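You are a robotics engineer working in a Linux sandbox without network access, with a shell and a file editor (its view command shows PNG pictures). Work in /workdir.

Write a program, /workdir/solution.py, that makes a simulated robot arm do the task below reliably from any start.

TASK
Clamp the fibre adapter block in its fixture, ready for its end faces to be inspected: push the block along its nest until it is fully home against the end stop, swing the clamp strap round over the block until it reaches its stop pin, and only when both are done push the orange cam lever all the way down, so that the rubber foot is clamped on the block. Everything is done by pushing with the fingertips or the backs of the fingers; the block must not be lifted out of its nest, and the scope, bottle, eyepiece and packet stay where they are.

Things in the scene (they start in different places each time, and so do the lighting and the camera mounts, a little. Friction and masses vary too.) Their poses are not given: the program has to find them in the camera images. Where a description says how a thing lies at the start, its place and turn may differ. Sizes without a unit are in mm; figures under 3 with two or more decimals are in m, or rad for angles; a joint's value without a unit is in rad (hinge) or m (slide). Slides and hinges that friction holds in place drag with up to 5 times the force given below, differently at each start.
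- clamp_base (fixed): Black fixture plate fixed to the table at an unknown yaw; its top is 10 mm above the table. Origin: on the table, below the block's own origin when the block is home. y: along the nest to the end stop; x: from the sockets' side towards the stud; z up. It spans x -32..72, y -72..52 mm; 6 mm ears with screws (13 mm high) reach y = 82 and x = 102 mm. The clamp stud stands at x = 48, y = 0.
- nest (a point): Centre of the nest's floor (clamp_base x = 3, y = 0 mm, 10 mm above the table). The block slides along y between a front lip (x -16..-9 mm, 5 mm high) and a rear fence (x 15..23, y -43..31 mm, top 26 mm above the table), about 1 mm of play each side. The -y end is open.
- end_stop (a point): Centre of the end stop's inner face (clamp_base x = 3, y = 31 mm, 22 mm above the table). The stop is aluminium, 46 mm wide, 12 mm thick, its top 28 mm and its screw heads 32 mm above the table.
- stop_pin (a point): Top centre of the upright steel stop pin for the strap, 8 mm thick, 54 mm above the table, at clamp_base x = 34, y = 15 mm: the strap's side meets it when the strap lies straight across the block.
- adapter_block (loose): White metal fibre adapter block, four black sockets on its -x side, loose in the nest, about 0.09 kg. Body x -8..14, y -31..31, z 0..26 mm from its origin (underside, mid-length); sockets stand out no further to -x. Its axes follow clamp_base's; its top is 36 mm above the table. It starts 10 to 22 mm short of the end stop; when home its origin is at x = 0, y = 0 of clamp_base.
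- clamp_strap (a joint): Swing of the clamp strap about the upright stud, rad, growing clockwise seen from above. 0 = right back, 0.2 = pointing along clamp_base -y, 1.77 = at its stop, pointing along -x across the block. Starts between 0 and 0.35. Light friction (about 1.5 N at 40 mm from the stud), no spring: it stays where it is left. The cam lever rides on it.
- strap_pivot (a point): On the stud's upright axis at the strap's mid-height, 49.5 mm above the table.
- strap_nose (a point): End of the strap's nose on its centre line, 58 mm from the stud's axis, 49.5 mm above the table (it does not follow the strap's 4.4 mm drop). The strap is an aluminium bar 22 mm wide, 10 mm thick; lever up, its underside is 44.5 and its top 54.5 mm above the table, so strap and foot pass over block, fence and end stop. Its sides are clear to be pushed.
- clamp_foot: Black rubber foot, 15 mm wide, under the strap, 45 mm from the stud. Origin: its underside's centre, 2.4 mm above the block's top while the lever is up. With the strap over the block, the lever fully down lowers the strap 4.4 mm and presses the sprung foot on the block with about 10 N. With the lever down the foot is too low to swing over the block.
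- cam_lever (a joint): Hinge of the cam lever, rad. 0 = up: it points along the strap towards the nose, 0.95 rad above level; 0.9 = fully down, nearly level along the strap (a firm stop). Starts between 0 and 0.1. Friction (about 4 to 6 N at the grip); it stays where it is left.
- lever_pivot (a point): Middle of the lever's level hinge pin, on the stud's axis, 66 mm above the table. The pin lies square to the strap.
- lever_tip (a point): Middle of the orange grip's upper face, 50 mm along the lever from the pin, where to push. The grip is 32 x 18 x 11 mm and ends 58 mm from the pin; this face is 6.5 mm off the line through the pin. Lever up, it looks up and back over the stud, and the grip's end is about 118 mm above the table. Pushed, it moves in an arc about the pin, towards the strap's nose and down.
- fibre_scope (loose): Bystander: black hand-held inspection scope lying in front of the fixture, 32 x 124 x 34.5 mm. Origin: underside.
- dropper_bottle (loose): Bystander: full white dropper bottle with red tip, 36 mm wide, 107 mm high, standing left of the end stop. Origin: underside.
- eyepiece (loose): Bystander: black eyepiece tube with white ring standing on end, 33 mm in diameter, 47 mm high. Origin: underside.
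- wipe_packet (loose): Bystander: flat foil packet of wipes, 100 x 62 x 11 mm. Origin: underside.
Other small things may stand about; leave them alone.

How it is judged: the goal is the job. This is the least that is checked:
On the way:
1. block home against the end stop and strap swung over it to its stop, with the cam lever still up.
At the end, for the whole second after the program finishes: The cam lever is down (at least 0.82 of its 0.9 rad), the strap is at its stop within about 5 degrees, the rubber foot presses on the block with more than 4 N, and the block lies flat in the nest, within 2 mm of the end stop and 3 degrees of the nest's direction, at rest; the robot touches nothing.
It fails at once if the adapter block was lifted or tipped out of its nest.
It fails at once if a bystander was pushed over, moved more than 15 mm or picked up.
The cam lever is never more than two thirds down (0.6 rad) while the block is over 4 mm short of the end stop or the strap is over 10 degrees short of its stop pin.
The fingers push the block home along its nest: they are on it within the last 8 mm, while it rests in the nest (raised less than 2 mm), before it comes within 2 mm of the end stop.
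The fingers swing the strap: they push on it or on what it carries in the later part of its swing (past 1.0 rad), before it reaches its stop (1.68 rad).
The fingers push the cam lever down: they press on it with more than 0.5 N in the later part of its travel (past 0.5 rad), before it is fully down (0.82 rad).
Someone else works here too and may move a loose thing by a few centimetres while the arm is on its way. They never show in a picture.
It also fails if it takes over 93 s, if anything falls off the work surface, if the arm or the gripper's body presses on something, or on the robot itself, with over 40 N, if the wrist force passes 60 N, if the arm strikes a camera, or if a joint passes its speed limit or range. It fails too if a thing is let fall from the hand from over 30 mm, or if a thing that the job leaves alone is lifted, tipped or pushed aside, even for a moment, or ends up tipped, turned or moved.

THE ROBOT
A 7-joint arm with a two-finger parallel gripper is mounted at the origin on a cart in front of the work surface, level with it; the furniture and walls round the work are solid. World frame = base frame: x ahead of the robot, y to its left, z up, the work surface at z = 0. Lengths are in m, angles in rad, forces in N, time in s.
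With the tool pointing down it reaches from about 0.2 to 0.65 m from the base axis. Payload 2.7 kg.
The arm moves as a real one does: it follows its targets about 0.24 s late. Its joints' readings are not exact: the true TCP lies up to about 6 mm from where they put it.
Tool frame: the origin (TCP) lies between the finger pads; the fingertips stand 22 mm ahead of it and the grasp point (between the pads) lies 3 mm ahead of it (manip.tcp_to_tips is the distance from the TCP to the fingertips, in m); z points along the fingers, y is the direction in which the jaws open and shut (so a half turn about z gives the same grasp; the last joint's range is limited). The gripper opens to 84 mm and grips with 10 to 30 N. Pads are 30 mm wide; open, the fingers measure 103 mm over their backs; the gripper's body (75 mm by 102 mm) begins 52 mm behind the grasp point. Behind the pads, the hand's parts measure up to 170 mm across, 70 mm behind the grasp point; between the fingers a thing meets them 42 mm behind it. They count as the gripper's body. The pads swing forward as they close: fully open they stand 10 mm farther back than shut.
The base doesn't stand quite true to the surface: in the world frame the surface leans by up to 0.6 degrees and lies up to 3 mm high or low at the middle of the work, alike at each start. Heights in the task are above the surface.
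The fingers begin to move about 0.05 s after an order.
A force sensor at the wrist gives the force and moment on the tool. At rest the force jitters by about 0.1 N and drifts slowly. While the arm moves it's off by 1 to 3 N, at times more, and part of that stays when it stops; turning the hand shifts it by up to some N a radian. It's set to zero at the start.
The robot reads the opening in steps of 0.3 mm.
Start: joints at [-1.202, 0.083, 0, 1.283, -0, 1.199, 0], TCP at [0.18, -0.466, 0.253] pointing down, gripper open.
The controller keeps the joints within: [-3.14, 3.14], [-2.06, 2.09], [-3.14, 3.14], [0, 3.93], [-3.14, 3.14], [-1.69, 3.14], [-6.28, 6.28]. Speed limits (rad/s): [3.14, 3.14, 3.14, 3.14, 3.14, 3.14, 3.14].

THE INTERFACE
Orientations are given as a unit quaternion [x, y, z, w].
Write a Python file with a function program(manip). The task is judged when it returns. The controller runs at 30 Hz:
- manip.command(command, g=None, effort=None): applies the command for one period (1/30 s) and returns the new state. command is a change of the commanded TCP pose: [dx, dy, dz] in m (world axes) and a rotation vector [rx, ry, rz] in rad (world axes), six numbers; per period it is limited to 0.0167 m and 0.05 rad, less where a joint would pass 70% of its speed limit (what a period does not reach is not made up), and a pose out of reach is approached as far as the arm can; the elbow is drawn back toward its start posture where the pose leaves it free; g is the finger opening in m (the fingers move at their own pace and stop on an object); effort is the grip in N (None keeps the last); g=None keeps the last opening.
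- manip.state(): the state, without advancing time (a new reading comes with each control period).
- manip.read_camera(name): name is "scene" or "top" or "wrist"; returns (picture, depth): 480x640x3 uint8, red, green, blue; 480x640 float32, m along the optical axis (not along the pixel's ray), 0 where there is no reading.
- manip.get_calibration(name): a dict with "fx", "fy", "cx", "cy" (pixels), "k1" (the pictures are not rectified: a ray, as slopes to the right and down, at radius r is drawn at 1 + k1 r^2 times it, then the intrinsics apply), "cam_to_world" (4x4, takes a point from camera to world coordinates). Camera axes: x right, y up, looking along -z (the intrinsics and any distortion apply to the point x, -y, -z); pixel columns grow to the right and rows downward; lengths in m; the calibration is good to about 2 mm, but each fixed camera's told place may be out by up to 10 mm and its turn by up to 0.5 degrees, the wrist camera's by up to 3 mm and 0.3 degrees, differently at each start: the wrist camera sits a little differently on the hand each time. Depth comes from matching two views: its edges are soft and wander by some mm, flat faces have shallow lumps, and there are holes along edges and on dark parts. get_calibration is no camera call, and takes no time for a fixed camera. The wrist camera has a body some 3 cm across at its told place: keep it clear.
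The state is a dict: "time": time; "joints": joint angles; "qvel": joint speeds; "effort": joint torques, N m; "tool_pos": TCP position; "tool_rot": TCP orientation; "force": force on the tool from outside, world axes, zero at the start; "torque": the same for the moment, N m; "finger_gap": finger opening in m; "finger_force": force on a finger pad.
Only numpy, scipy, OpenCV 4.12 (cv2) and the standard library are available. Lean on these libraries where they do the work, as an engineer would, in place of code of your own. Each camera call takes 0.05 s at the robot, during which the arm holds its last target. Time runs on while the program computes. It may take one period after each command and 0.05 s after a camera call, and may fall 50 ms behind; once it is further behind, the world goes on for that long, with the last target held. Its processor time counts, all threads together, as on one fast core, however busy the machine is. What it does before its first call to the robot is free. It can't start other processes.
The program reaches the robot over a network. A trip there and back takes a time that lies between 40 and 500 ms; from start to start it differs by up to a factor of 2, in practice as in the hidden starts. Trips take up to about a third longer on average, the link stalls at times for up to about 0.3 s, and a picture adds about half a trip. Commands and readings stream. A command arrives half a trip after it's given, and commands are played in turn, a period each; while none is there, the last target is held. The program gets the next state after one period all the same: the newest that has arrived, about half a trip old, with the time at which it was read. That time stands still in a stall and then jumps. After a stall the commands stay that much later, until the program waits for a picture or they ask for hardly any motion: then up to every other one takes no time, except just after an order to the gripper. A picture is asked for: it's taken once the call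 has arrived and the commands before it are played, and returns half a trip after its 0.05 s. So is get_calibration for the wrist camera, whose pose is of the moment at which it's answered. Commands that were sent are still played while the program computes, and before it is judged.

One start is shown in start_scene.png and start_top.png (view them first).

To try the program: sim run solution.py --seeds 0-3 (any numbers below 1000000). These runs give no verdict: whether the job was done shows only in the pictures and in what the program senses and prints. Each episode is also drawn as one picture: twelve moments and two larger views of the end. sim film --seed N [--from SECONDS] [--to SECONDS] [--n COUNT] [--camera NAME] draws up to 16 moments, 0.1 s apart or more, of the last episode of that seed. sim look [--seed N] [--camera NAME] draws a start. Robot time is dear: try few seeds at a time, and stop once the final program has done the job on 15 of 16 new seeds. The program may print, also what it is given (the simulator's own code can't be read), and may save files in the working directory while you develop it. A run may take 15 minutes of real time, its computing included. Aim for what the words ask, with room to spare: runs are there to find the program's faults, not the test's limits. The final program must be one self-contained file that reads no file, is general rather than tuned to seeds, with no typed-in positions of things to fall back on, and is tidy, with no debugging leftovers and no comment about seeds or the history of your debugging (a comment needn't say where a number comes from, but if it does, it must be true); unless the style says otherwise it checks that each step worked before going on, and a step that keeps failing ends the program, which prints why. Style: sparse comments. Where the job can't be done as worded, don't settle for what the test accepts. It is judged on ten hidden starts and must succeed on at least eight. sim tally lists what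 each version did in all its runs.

View /workdir/start_scene.png

View /workdir/start_top.png

```bash
cd /workdir; ls -la; sim --help; sim run --help; sim look --help; sim film --help; nproc; python3 -c "import cv2,scipy,numpy;print(cv2.__version__,scipy.__version__,numpy.__version__)"; python3 -c "import matplotlib"
```

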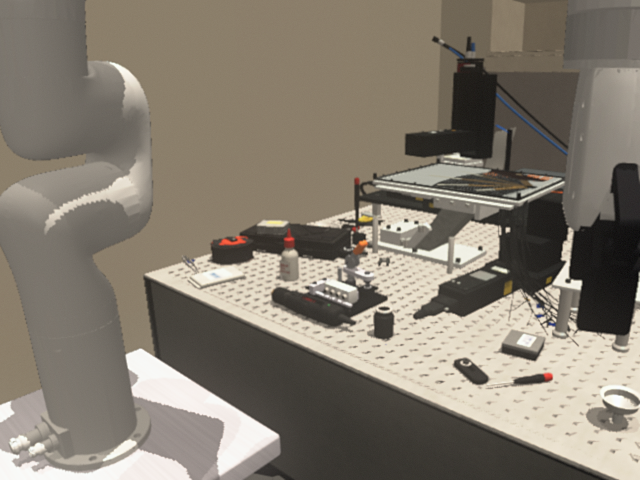

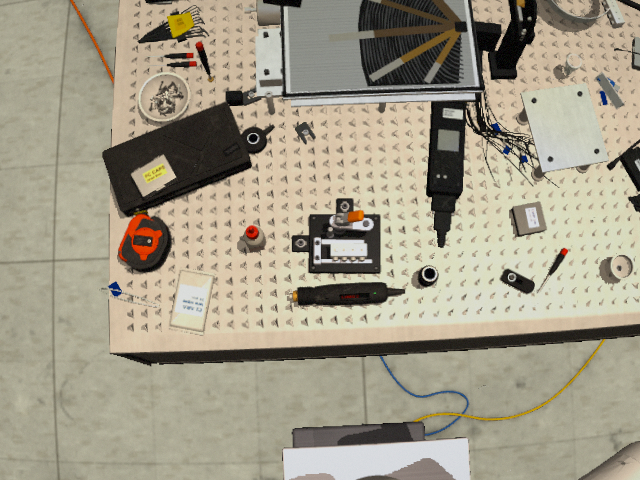

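```text
total 936
drwxr-xr-x  3 agent agent   4096 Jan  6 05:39 .
drwxr-xr-x 23 root  root    4096 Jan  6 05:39 ..
drwxr-xr-x  2 agent agent   4096 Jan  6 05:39 pics
-rw-r--r--  1 agent agent 419111 Jan  1  1970 start_scene.png
-rw-r--r--  1 agent agent 523896 Jan  1  1970 start_top.png
usage: sim [-h] {run,look,film,tally} ...

positional arguments:
  {run,look,film,tally}

options:
  -h, --help            show this help message and exit
usage: sim run [-h] [--seeds SEEDS] [--film] program

positional arguments:
  program

options:
  -h, --help     show this help message and exit
  --seeds SEEDS
  --film
usage: sim look [-h] [--seed SEED] [--camera CAMERA]

options:
  -h, --help       show this help message and exit
  --seed SEED
  --camera CAMERA
usage: sim film [-h] [--seed SEED] [--from START] [--to STOP] [--n N]
                [--camera CAMERA]

options:
  -h, --help       show this help message and exit
  --seed SEED
  --from START
  --to STOP
  --n N
  --camera CAMERA
4
4.12.0 1.16.1 2.3.5
Traceback (most recent call last):
  File "<string>", line 1, in <module>
    import matplotlib
ModuleNotFoundError: No module named 'matplotlib'
```

```bash
cd /workdir; mkdir -p dev; cat > dev/cap0.py <<'E'
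import numpy as np, pickle, time
def program(manip):
    s=manip.state(); print(s); print(manip.tcp_to_tips, [a for a in dir(manip) if not a.startswith('_')])
    d={}
    for n in ("top","scene","wrist"):
        d[n]=(manip.read_camera(n),manip.get_calibration(n)); print(n,d[n][1], manip.state()['time'])
    d['s']=s
    pickle.dump(d,open('/workdir/dev/c0_%d.pkl'%(time.time()*1000%1e7),'wb'))
E
sim run dev/cap0.py --seeds 0-1; ls dev pics; for s in 2 3 4 5; do sim look --seed $s --camera top; done
```

```text
seed 0: ran (3.16 s)
  peaks (forces smoothed over 0.04 s; joint_speed as a share of its limit): {'wrist_N': 0.01, 'joint_speed': 0.0}
  printed:
    {'time': 0.0, 'joints': array([-1.20202190e+00,  8.33887750e-02,  4.19951919e-05,  1.28280888e+00,
           -5.93982566e-08,  1.19934216e+00,  4.13654282e-05]), 'qvel': array([-0.00200387, -0.00117828, -0.001709  , -0.00032634,  0.00090501,
            0.00302079,  0.00039644]), 'effort': array([ -0.16927374, -21.3954171 ,  -0.1524769 ,  15.79796161,
             0.06414672,  -1.54384585,   0.03612129]), 'tool_pos': array([ 0.18026215, -0.46639375,  0.25333107]), 'tool_rot': array([ 8.24764510e-01, -5.65476349e-01,  3.31177997e-05,  2.06173513e-05]), 'force': array([0., 0., 0.]), 'torque': array([-0.00164468, -0.00106384, -0.00247385]), 'finger_force': 0.0, 'finger_gap': 0.08409900000000001}
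    0.022 ['Unreachable', 'command', 'get_calibration', 'read_camera', 'state', 'tcp_to_tips']
    top {'fx': 816.2982506718571, 'fy': 816.2982506718571, 'cx': 324.23386255239217, 'cy': 235.6548273210004, 'k1': -0.36276051070385584, 'cam_to_world': array([[-0.0075128 ,  0.97826299, -0.20723195,  0.21408312],
           [-0.99996264, -0.00646377,  0.00573874,  0.09555973],
           [ 0.0042745 ,  0.20726733,  0.978275  ,  1.37926079],
           [ 0.        ,  0.        ,  0.        ,  1.        ]])} 0.3417
    scene {'fx': 528.026179379329, 'fy': 528.026179379329, 'cx': 321.70221304984335, 'cy': 248.0369662560476, 'k1': -0.09752389709759235, 'cam_to_world': array([[ 0.69140131,  0.23259635, -0.68400524, -0.19098421],
           [-0.72201531,  0.18883511, -0.66560889, -0.57919228],
           [-0.02565399,  0.95406511,  0.29849896,  0.37846213],
           [ 0.        ,  0.        ,  0.        ,  1.        ]])} 0.9
    wrist {'fx': 353.3128929654124, 'fy': 353.3128929654124, 'cx': 325.4080357614063, 'cy': 238.21805637766553, 'k1': -0.0643801189990492, 'cam_to_world': array([[-9.32894691e-01,  2.96834526e-01,  2.03952839e-01,
             2.35914199e-01],
           [-3.60149197e-01, -7.69250327e-01, -5.27775037e-01,
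            -5.51320631e-01],
           [ 2.28934904e-04, -5.65811981e-01,  8.24534262e-01,
             3.45804751e-01],
           [ 0.00000000e+00,  0.00000000e+00,  0.00000000e+00,
             1.00000000e+00]])} 1.7167
seed 1: ran (3.28 s)
  peaks (forces smoothed over 0.04 s; joint_speed as a share of its limit): {'wrist_N': 0.01, 'joint_speed': 0.0}
  printed:
    {'time': 0.0, 'joints': array([-1.20199535e+00,  8.34131079e-02,  4.96715479e-06,  1.28278245e+00,
            7.44099543e-06,  1.19941239e+00, -1.11149995e-05]), 'qvel': array([-0.00170424, -0.00041733,  0.0022002 ,  0.00144624,  0.00116221,
            0.0014655 ,  0.00098347]), 'effort': array([ -0.16398958, -21.35609793,  -0.13357474,  15.84476669,
             0.09917174,  -1.52874453,   0.03550566]), 'tool_pos': array([ 0.18024941, -0.46637102,  0.25330238]), 'tool_rot': array([ 8.24775653e-01, -5.65460097e-01, -1.56737763e-05, -1.52003219e-05]), 'force': array([0., 0., 0.]), 'torque': array([ 0.00244122, -0.00558541,  0.0016525 ]), 'finger_force': 0.0, 'finger_gap': 0.08409900000000001}
    0.022 ['Unreachable', 'command', 'get_calibration', 'read_camera', 'state', 'tcp_to_tips']
    top {'fx': 816.2982506718571, 'fy': 816.2982506718571, 'cx': 324.23386255239217, 'cy': 235.6548273210004, 'k1': -0.36276051070385584, 'cam_to_world': array([[-0.01890056,  0.98282669, -0.1835605 ,  0.20897557],
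           [-0.9998123 , -0.01779716,  0.0076568 ,  0.08635093],
           [ 0.00425845,  0.18367076,  0.98297859,  1.37159236],
           [ 0.        ,  0.        ,  0.        ,  1.        ]])} 0.3583
    scene {'fx': 528.026179379329, 'fy': 528.026179379329, 'cx': 321.70221304984335, 'cy': 248.0369662560476, 'k1': -0.09752389709759235, 'cam_to_world': array([[ 0.6938897 ,  0.21338829, -0.68773725, -0.17307337],
           [-0.72006971,  0.2110437 , -0.66102963, -0.55964318],
           [ 0.00408663,  0.95390041,  0.30009549,  0.37737659],
           [ 0.        ,  0.        ,  0.        ,  1.        ]])} 0.9333
    wrist {'fx': 353.3128929654124, 'fy': 353.3128929654124, 'cx': 325.4080357614063, 'cy': 238.21805637766553, 'k1': -0.0643801189990492, 'cam_to_world': array([[-9.32894605e-01,  2.96834682e-01,  2.03953003e-01,
             2.35913958e-01],
           [-3.60149418e-01, -7.69250279e-01, -5.27774957e-01,
            -5.51321196e-01],
           [ 2.28993149e-04, -5.65811965e-01,  8.24534273e-01,
             3.45806136e-01],
           [ 0.00000000e+00,  0.00000000e+00,  0.00000000e+00,
             1.00000000e+00]])} 1.825
2 run
dev:
c0_3989120.pkl
c0_3989266.pkl
cap0.py

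pics:
picture: /workdir/pics/look_1.png
picture: /workdir/pics/look_2.png
picture: /workdir/pics/look_3.png
picture: /workdir/pics/look_4.png
```

```bash
cd /workdir; python3 -c "
import cv2,numpy as np
ims=[cv2.imread(f'pics/look_{i}.png') for i in range(1,5)]
print(ims[0].shape)
cv2.imwrite('dev/t.png',np.vstack([np.hstack(ims[:2]),np.hstack(ims[2:])]))
import pickle,glob
from scipy.spatial.transform import Rotation as R
o=[]
for f in sorted(glob.glob('dev/c0*')):
  d=pickle.load(open(f,'rb'))
  s=d['s'];T=np.eye(4);T[:3,:3]=R.from_quat(s['tool_rot']).as_matrix();T[:3,3]=s['tool_pos']
  print(T.round(3));print((np.linalg.inv(T)@d['wrist'][1]['cam_to_world']).round(4))
  o.append(np.hstack([d['wrist'][0][0][...,::-1],cv2.applyColorMap(np.clip((d['top'][0][1]-1.2)/.3*255,0,255).astype('u1'),2)]))
cv2.imwrite('dev/u.png',np.vstack(o))
"
```

View /workdir/dev/t.png

View /workdir/dev/u.png

```text
(480, 640, 3)
[[ 0.361 -0.933 -0.     0.18 ]
 [-0.933 -0.361  0.    -0.466]
 [-0.    -0.    -1.     0.253]
 [ 0.     0.     0.     1.   ]]
[[-4.000e-04  8.246e-01  5.658e-01  9.930e-02]
 [ 1.000e+00  5.000e-04  0.000e+00 -2.130e-02]
 [-2.000e-04  5.658e-01 -8.246e-01 -9.250e-02]
 [ 0.000e+00  0.000e+00  0.000e+00  1.000e+00]]
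[[ 0.36  -0.933  0.     0.18 ]
 [-0.933 -0.36  -0.    -0.466]
 [ 0.    -0.    -1.     0.253]
 [ 0.     0.     0.     1.   ]]
[[-3.000e-04  8.245e-01  5.659e-01  9.930e-02]
 [ 1.000e+00  4.000e-04  0.000e+00 -2.130e-02]
 [-2.000e-04  5.659e-01 -8.245e-01 -9.250e-02]
 [ 0.000e+00  0.000e+00  0.000e+00  1.000e+00]]
```

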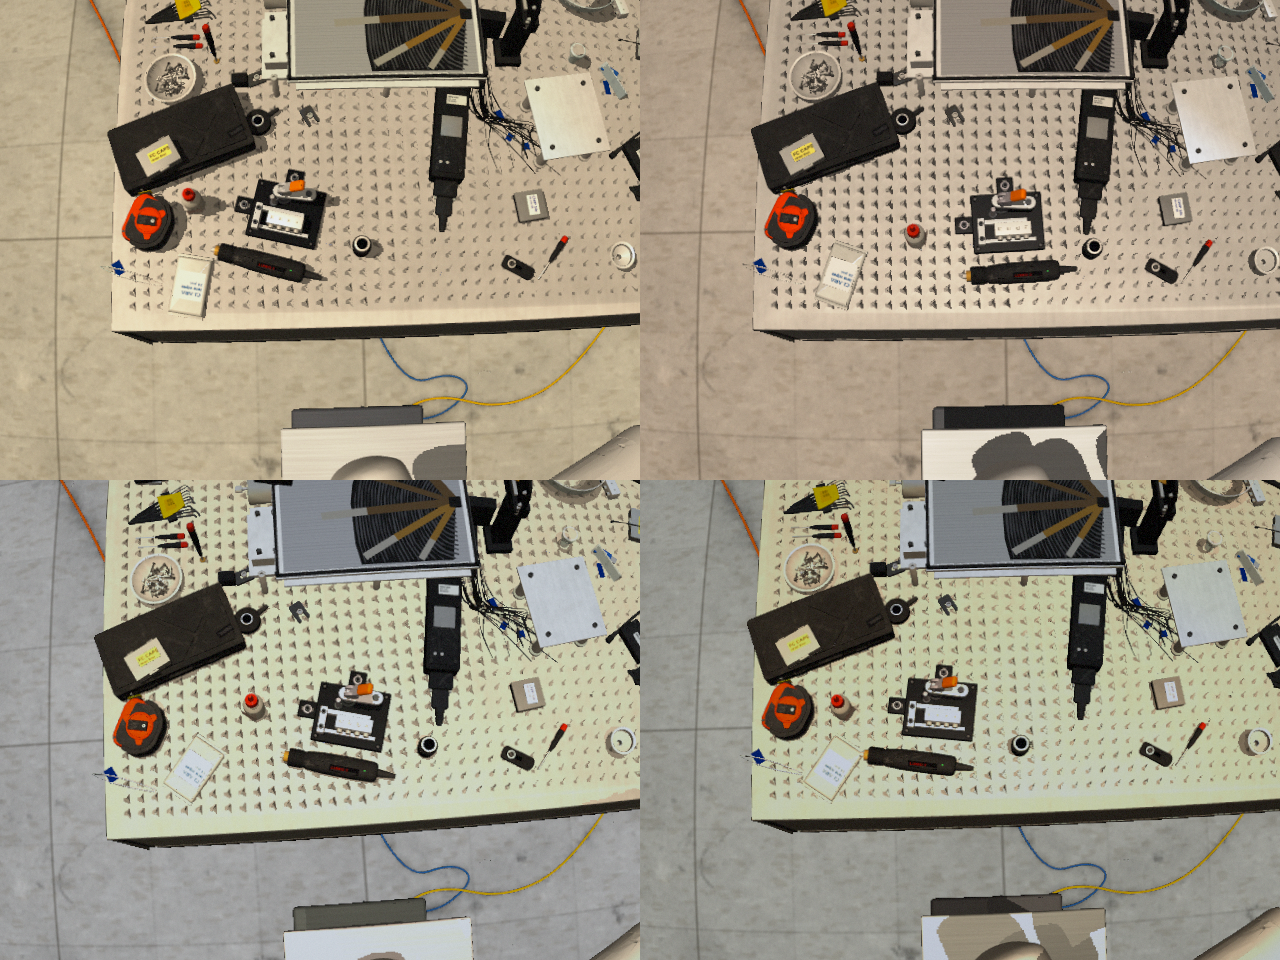

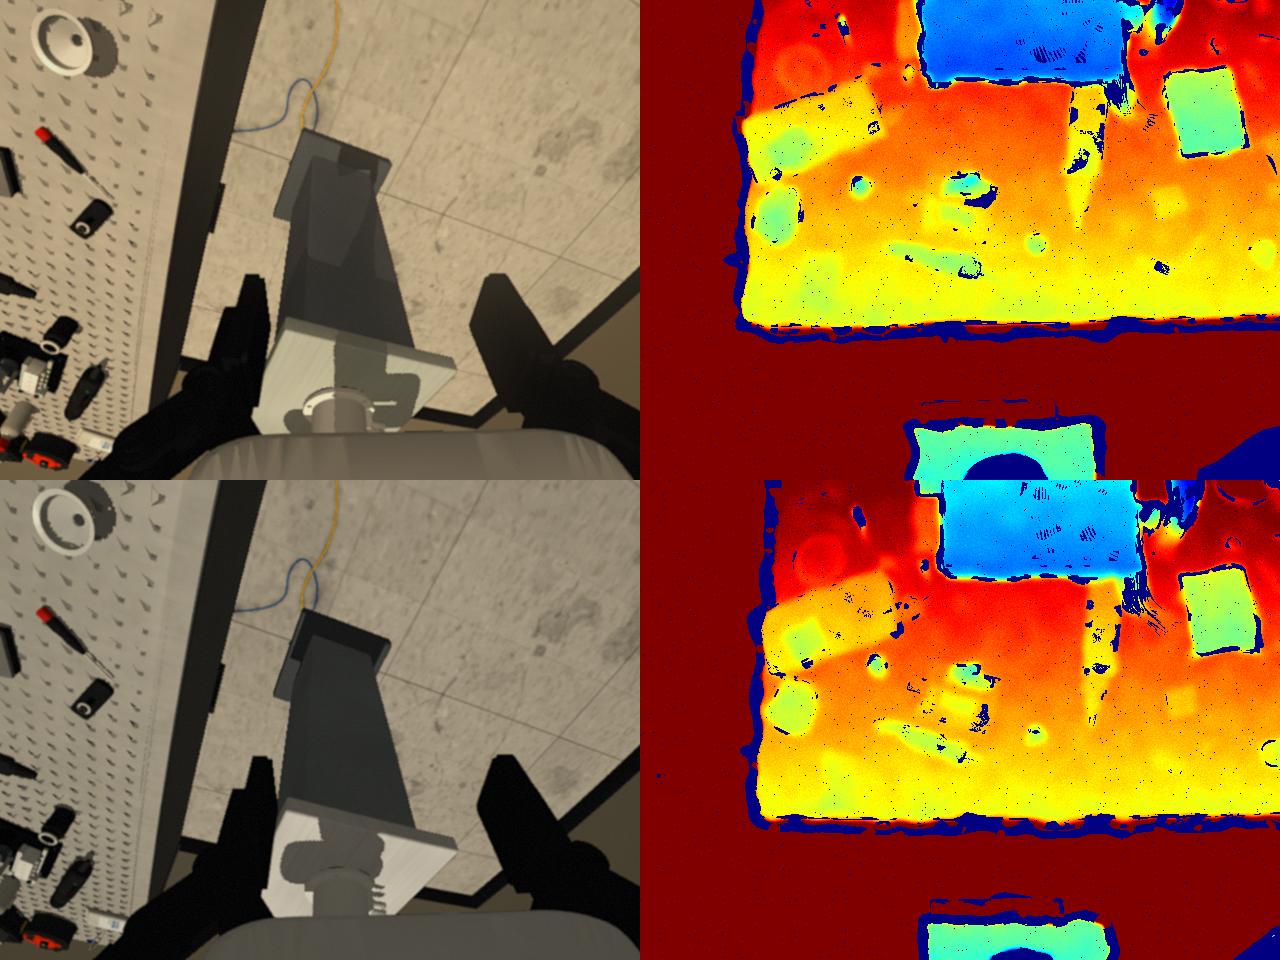

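```bash
cd /workdir; cat > dev/lib.py <<'E'
import numpy as np, cv2, pickle, time
from scipy.spatial.transform import Rotation as R
def cloud(depth,cal):
    K=np.array([[cal['fx'],0,cal['cx']],[0,cal['fy'],cal['cy']],[0,0,1]])
    uv=np.stack(np.meshgrid(np.arange(640.),np.arange(480.)),-1).reshape(-1,1,2)
    r=cv2.undistortPointsIter(uv,K,np.array([cal['k1'],0,0,0]),None,None,(3,20,1e-6)).reshape(480,640,2)
    p=np.dstack([r[...,0],-r[...,1],-np.ones((480,640))])*depth[...,None]
    T=cal['cam_to_world']; return p@T[:3,:3].T+T[:3,3]
def orange(img):
    h=cv2.cvtColor(img,cv2.COLOR_RGB2HSV)
    return (h[...,0]>=7)&(h[...,0]<=20)&(h[...,1]>160)&(h[...,2]>100)
class Arm:
    def __init__(s,m):
        s.m=m; s.s=m.state(); s.p=s.s['tool_pos'].copy(); s.r=R.from_quat(s.s['tool_rot']); s.log=[]
    def step(s,p,r,g=None):
        s.s=s.m.command(np.r_[p-s.p,(r*s.r.inv()).as_rotvec()],g); s.p=np.array(p); s.r=r; s.log.append((s.p,s.s))
    def move(s,p,r=None,v=.25,w=.8,g=None):
        r=r or s.r; p0,r0=s.p,s.r; dv=(r*r0.inv()).as_rotvec(); p=np.array(p)
        n=int(30*1.5*max(np.linalg.norm(p-p0)/v,np.linalg.norm(dv)/w,.2))
        for i in range(1,n+1):
            t=i/n;t=t*t*(3-2*t); s.step(p0+t*(p-p0),R.from_rotvec(t*dv)*r0,g)
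    def wait(s,t,g=None):
        for i in range(int(t*30)): s.step(s.p,s.r,g)
def down(yaw,tilt=0): return R.from_euler('z',yaw)*R.from_euler('y',tilt)*R.from_euler('x',np.pi)
E
python3 - <<'E'
import sys; sys.path.insert(0,'dev')
from lib import *
import glob
for f in sorted(glob.glob('dev/c0*')):
    d=pickle.load(open(f,'rb')); (im,de),cal=d['top']; P=cloud(de,cal)
    n,l,st,c=cv2.connectedComponentsWithStats(orange(im).astype('u1'))
    for i in range(1,n):
        m=(l==i)&(de>0)
        if m.sum()>10: print(st[i],np.median(P[m],0).round(3),np.median(cv2.cvtColor(im,cv2.COLOR_RGB2HSV)[m],0))
    H=np.zeros((14,16))
    for n in('top','scene'):
        (im,de),cal=d[n]; P=cloud(de,cal)[de>0]
        for i in range(14):
            for j in range(16):
                m=(abs(P[:,0]-(.9-i*.05))<.025)&(abs(P[:,1]-(.35-j*.05))<.025)
                if m.sum()>5:H[i,j]=max(H[i,j],np.percentile(P[m,2],98))
    np.set_printoptions(linewidth=200)
    print((H*1000).astype(int))
E
(cat dev/lib.py; cat <<'E'
def program(m):
    a=Arm(m); d={}
    (im,de),cal=m.read_camera('top'),m.get_calibration('top'); d['top']=((im,de),cal); P=cloud(de,cal)
    k=orange(im)&(de>0)&(P[...,2]>.07)&(P[...,0]<.6)&(P[...,0]>.3)&(abs(P[...,1])<.26)
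    L=np.median(P[k],0); print(L); C=L+[-.03,.02,0]; C[2]=0
    a.move([.33,-.15,.28],down(np.radians(-130)),v=.35,w=1.2)
    for i,(off,yaw,tilt,g) in enumerate([((.04,0,.16),np.pi,0,.084),((.04,0,.16),np.pi,0,0),((.10,0,.17),np.pi,-.3,.084),((0.0,0,.16),np.pi,0,.084),((0,.03,.16),-np.pi/2,0,.084),((0,0,.16),-np.pi/2,0,0)]):
        a.move(C+off,down(yaw,tilt),g=g); a.wait(1.0)
        d['w%d'%i]=(m.read_camera('wrist'),m.get_calibration('wrist'),m.state()); s=m.state()
        print(s['time'],s['tool_pos']-a.p,(R.from_quat(s['tool_rot'])*a.r.inv()).as_rotvec(),s['force'],s['joints'].round(2))
        if i in(1,5): d['s%d'%i]=(m.read_camera('scene'),m.get_calibration('scene'),m.state())
    d['log']=a.log
    pickle.dump(d,open('/workdir/dev/c1_%d.pkl'%(L[1]*1000),'wb'))
E
) > dev/cap1.py; sim run dev/cap1.py --seeds 2-3
```

```text
[ 89   0  23  49 143] [ 1.351  0.774 -0.909] [ 11. 255. 190.]
[403   8  62  36 626] [ 0.776 -0.12   0.181] [ 19. 196. 126.]
[207  48   6   5  15] [0.813 0.279 0.001] [ 19. 193. 154.]
[323 173  16  12 162] [0.542 0.065 0.083] [ 12. 255. 180.]
[120 185  34  41 345] [0.516 0.395 0.038] [  7. 255. 231.]
[151 203   6   5  16] [0.517 0.366 0.032] [  7. 255. 233.]
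[132 225   9   7  27] [0.474 0.395 0.043] [  7. 255. 232.]
[248 242   6  10  38] [0.444 0.201 0.015] [ 18. 209. 176.]
[[ 20  25 154 166 268 270 391 193 193 192 192 194  65  49  34  13]
 [ 23  94  32 164 250 269 192 193 194 194 190 191 151 103  37  11]
 [ 28  35  35  66 181 192 192 192 191 194 192 187 229 154   7  21]
 [ 40  43  45  44 178 191 193 189 190 193 193 189 117  80  85  86]
 [ 42  48  48  48 176 186 191 190 188 189 191 186  47  89  91 100]
 [ 66  46  46  45  37  34   6   5   9  45  53  78  19  92  92 107]
 [ 69  69  57   8  16  61  57   5   4  46  54  45   6  92  89  96]
 [ 47  37  79  52  26  78  96  17   3  33  40   2  14  18  74   2]
 [ 46   3   7   6  22  37  37  28  35  22  27   2  15  18  59   1]
 [ 41  15   4  25  31  34  33   8  44   8   1   1   8   2   9   3]
 [  9  14   3   1  25  34  36  22   1   1   1   1   9   7   0   0]
 [ 10   9   0   0   0   0   0   1   1   0   0   0   0   0   0   0]
 [318   0   0   0   0   0   0   0   0   0   0   0   0   0   0 350]
 [144 361   0   0   0   0   0   0   0   0   0   0   0   0   0 419]]
[ 98   0  30  67 186] [ 1.393  0.763 -0.917] [ 12.  255.  191.5]
[540   0   8   8  57] [ 0.841 -0.272  0.241] [ 18. 196. 159.]
[421  26  61  35 633] [ 0.788 -0.135  0.185] [ 18. 189. 131.]
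[224  63   6   4  12] [ 0.831  0.266 -0.002] [ 18.  192.  164.5]
[325 184  16  11 150] [0.566 0.078 0.082] [ 13. 255. 223.]
[134 198  37  47 549] [0.529 0.387 0.036] [  7. 255. 237.]
[127 223   5  21  35] [0.508 0.427 0.028] [  7. 255. 228.]
[236 239   6  10  33] [0.492 0.235 0.011] [ 18. 196. 183.]
[[ 23  30   8 129 268 271 271 198 196 194 196 172 176  52  94   8]
 [ 24  24  44 177 268 269 195 196 197 194 194 194 247 264  28  23]
 [ 33  12  36  32 150 199 196 195 194 194 195 189 231 245 172  37]
 [ 35  46  50  42 188 197 200 196 196 193 194 195 156  90  92  98]
 [ 47  50  49  54  18 195 196 194 195 191 193 192  65 111  94 100]
 [ 67  60  50  52  57  12   6   4  13  38  54  48  14  92  93  98]
 [ 67  57  85  63  63  87  33   4   2  46  54  51  12 142  88  97]
 [ 45  13  69  63  36  92 104  26   3  31  45   7  19  23  60   5]
 [ 46   5  27  33  32  41  39  36  35  21  32   6  12  24  17   5]
 [ 37  15   7  34  39  38  19  44  51   8   7   5  12   6  16   4]
 [ 16  21  15   7   9  30   8   7   6   6   5   5  12   9   4   5]
 [ 11  18  10   7   6   7   4   3   3   3   4   5   5   3   4   3]
 [401 399   0   0   1   3   0   1   0   0   1   0   2   1   0   1]
 [  0   0   0   0   0   0   0   0   0   0   0   0   0   0   0 426]]
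seed 2: ran (22.15 s, 0.05 s of it while the program computed)
  peaks (forces smoothed over 0.04 s; joint_speed as a share of its limit): {'wrist_N': 0.82, 'joint_speed': 0.64}
  printed:
    [0.55447045 0.12205907 0.0956266 ]
    5.9667 [-2.33680720e-05 -2.30389693e-05 -3.99880284e-06] [-3.79494714e-05  5.92363913e-05 -8.74215400e-05] [-0.46594161 -0.3265532   0.07654843] [ 0.03  0.44  0.26  1.49 -0.13  1.06  3.47]
    8.0667 [-2.60906092e-05  1.28144849e-05  1.50011393e-05] [ 2.41510037e-05  1.48581098e-05 -8.02263562e-05] [-0.45448564  0.01505237  0.12792969] [ 0.12  0.44  0.15  1.48 -0.07  1.06  3.44]
    10.8833 [-0.00847665  0.00032713 -0.00125884] [ 3.98086171e-05 -4.72705405e-02  4.04626076e-05] [-0.59394342 -0.33655149 -0.13933072] [ 0.17  0.96  0.09  2.41 -0.01  1.7   3.37]
    13.25 [0.00991772 0.00070841 0.00090742] [4.29491061e-05 4.14809462e-03 1.31713625e-05] [-0.51316732 -0.12278062  0.35295021] [ 0.21  0.34  0.06  1.35 -0.02  1.02  3.42]
    18.0583 [0.00991356 0.00071217 0.00089721] [-4.18395920e-03  3.04629949e-05  2.48446161e-05] [-0.28850832 -0.14128741 -0.19070864] [ 0.22  0.36  0.1   1.39 -0.05  1.03  1.92]
    20.2333 [0.00989352 0.00072905 0.00089279] [-4.22085033e-03  7.55196836e-05  7.56518474e-05] [ 0.09600902  0.21650337 -0.0753841 ] [ 0.22  0.34  0.05  1.35 -0.02  1.01  1.85]
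seed 3: ran (21.35 s, 0.06 s of it while the program computed)
  peaks (forces smoothed over 0.04 s; joint_speed as a share of its limit): {'wrist_N': 0.92, 'joint_speed': 0.62}
  printed:
    [ 0.53595139 -0.01654309  0.09356161]
    5.3583 [-2.56702255e-05  1.16096219e-05 -1.07737608e-05] [3.15310164e-05 4.87557384e-05 5.25991918e-05] [-0.33906511 -0.45069511 -0.16617075] [-0.25  0.32  0.28  1.31 -0.11  1.    3.22]
    7.4167 [-2.34942986e-05  3.18414725e-05 -3.11953319e-05] [2.88185924e-05 4.78475632e-05 9.97761810e-05] [-0.26808031 -0.24516106 -0.21117516] [-0.15  0.32  0.17  1.31 -0.06  1.    3.19]
    10.1417 [-2.59891763e-03 -8.39336246e-06 -3.90073042e-04] [ 1.06457140e-04 -1.41366407e-02  2.89388538e-05] [-0.42562489 -0.43441895 -0.15278043] [-0.04  0.82  0.08  2.17 -0.05  1.64  3.17]
    12.575 [5.44399536e-03 7.11650546e-05 5.31608788e-04] [0.00016754 0.00884686 0.00025478] [-0.04256946 -0.41524855 -0.11851479] [-0.05  0.21  0.06  1.17 -0.01  0.97  3.16]
    17.4333 [5.47238212e-03 5.12004418e-05 5.64417849e-04] [-0.00879713  0.0001213   0.0002427 ] [-0.08139627 -0.28220178 -0.09687844] [-0.01  0.21  0.08  1.17 -0.03  0.96  1.66]
    19.4583 [5.45298185e-03 8.07989816e-05 5.51162532e-04] [-0.00878729  0.00016862  0.00025986] [ 0.12751855 -0.0427605  -0.4040543 ] [-0.02  0.2   0.03  1.16 -0.02  0.96  1.59]
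seed 2 drawn, picture: /workdir/pics/film_4_2.png
seed 3 drawn, picture: /workdir/pics/film_4_3.png
2 run
```

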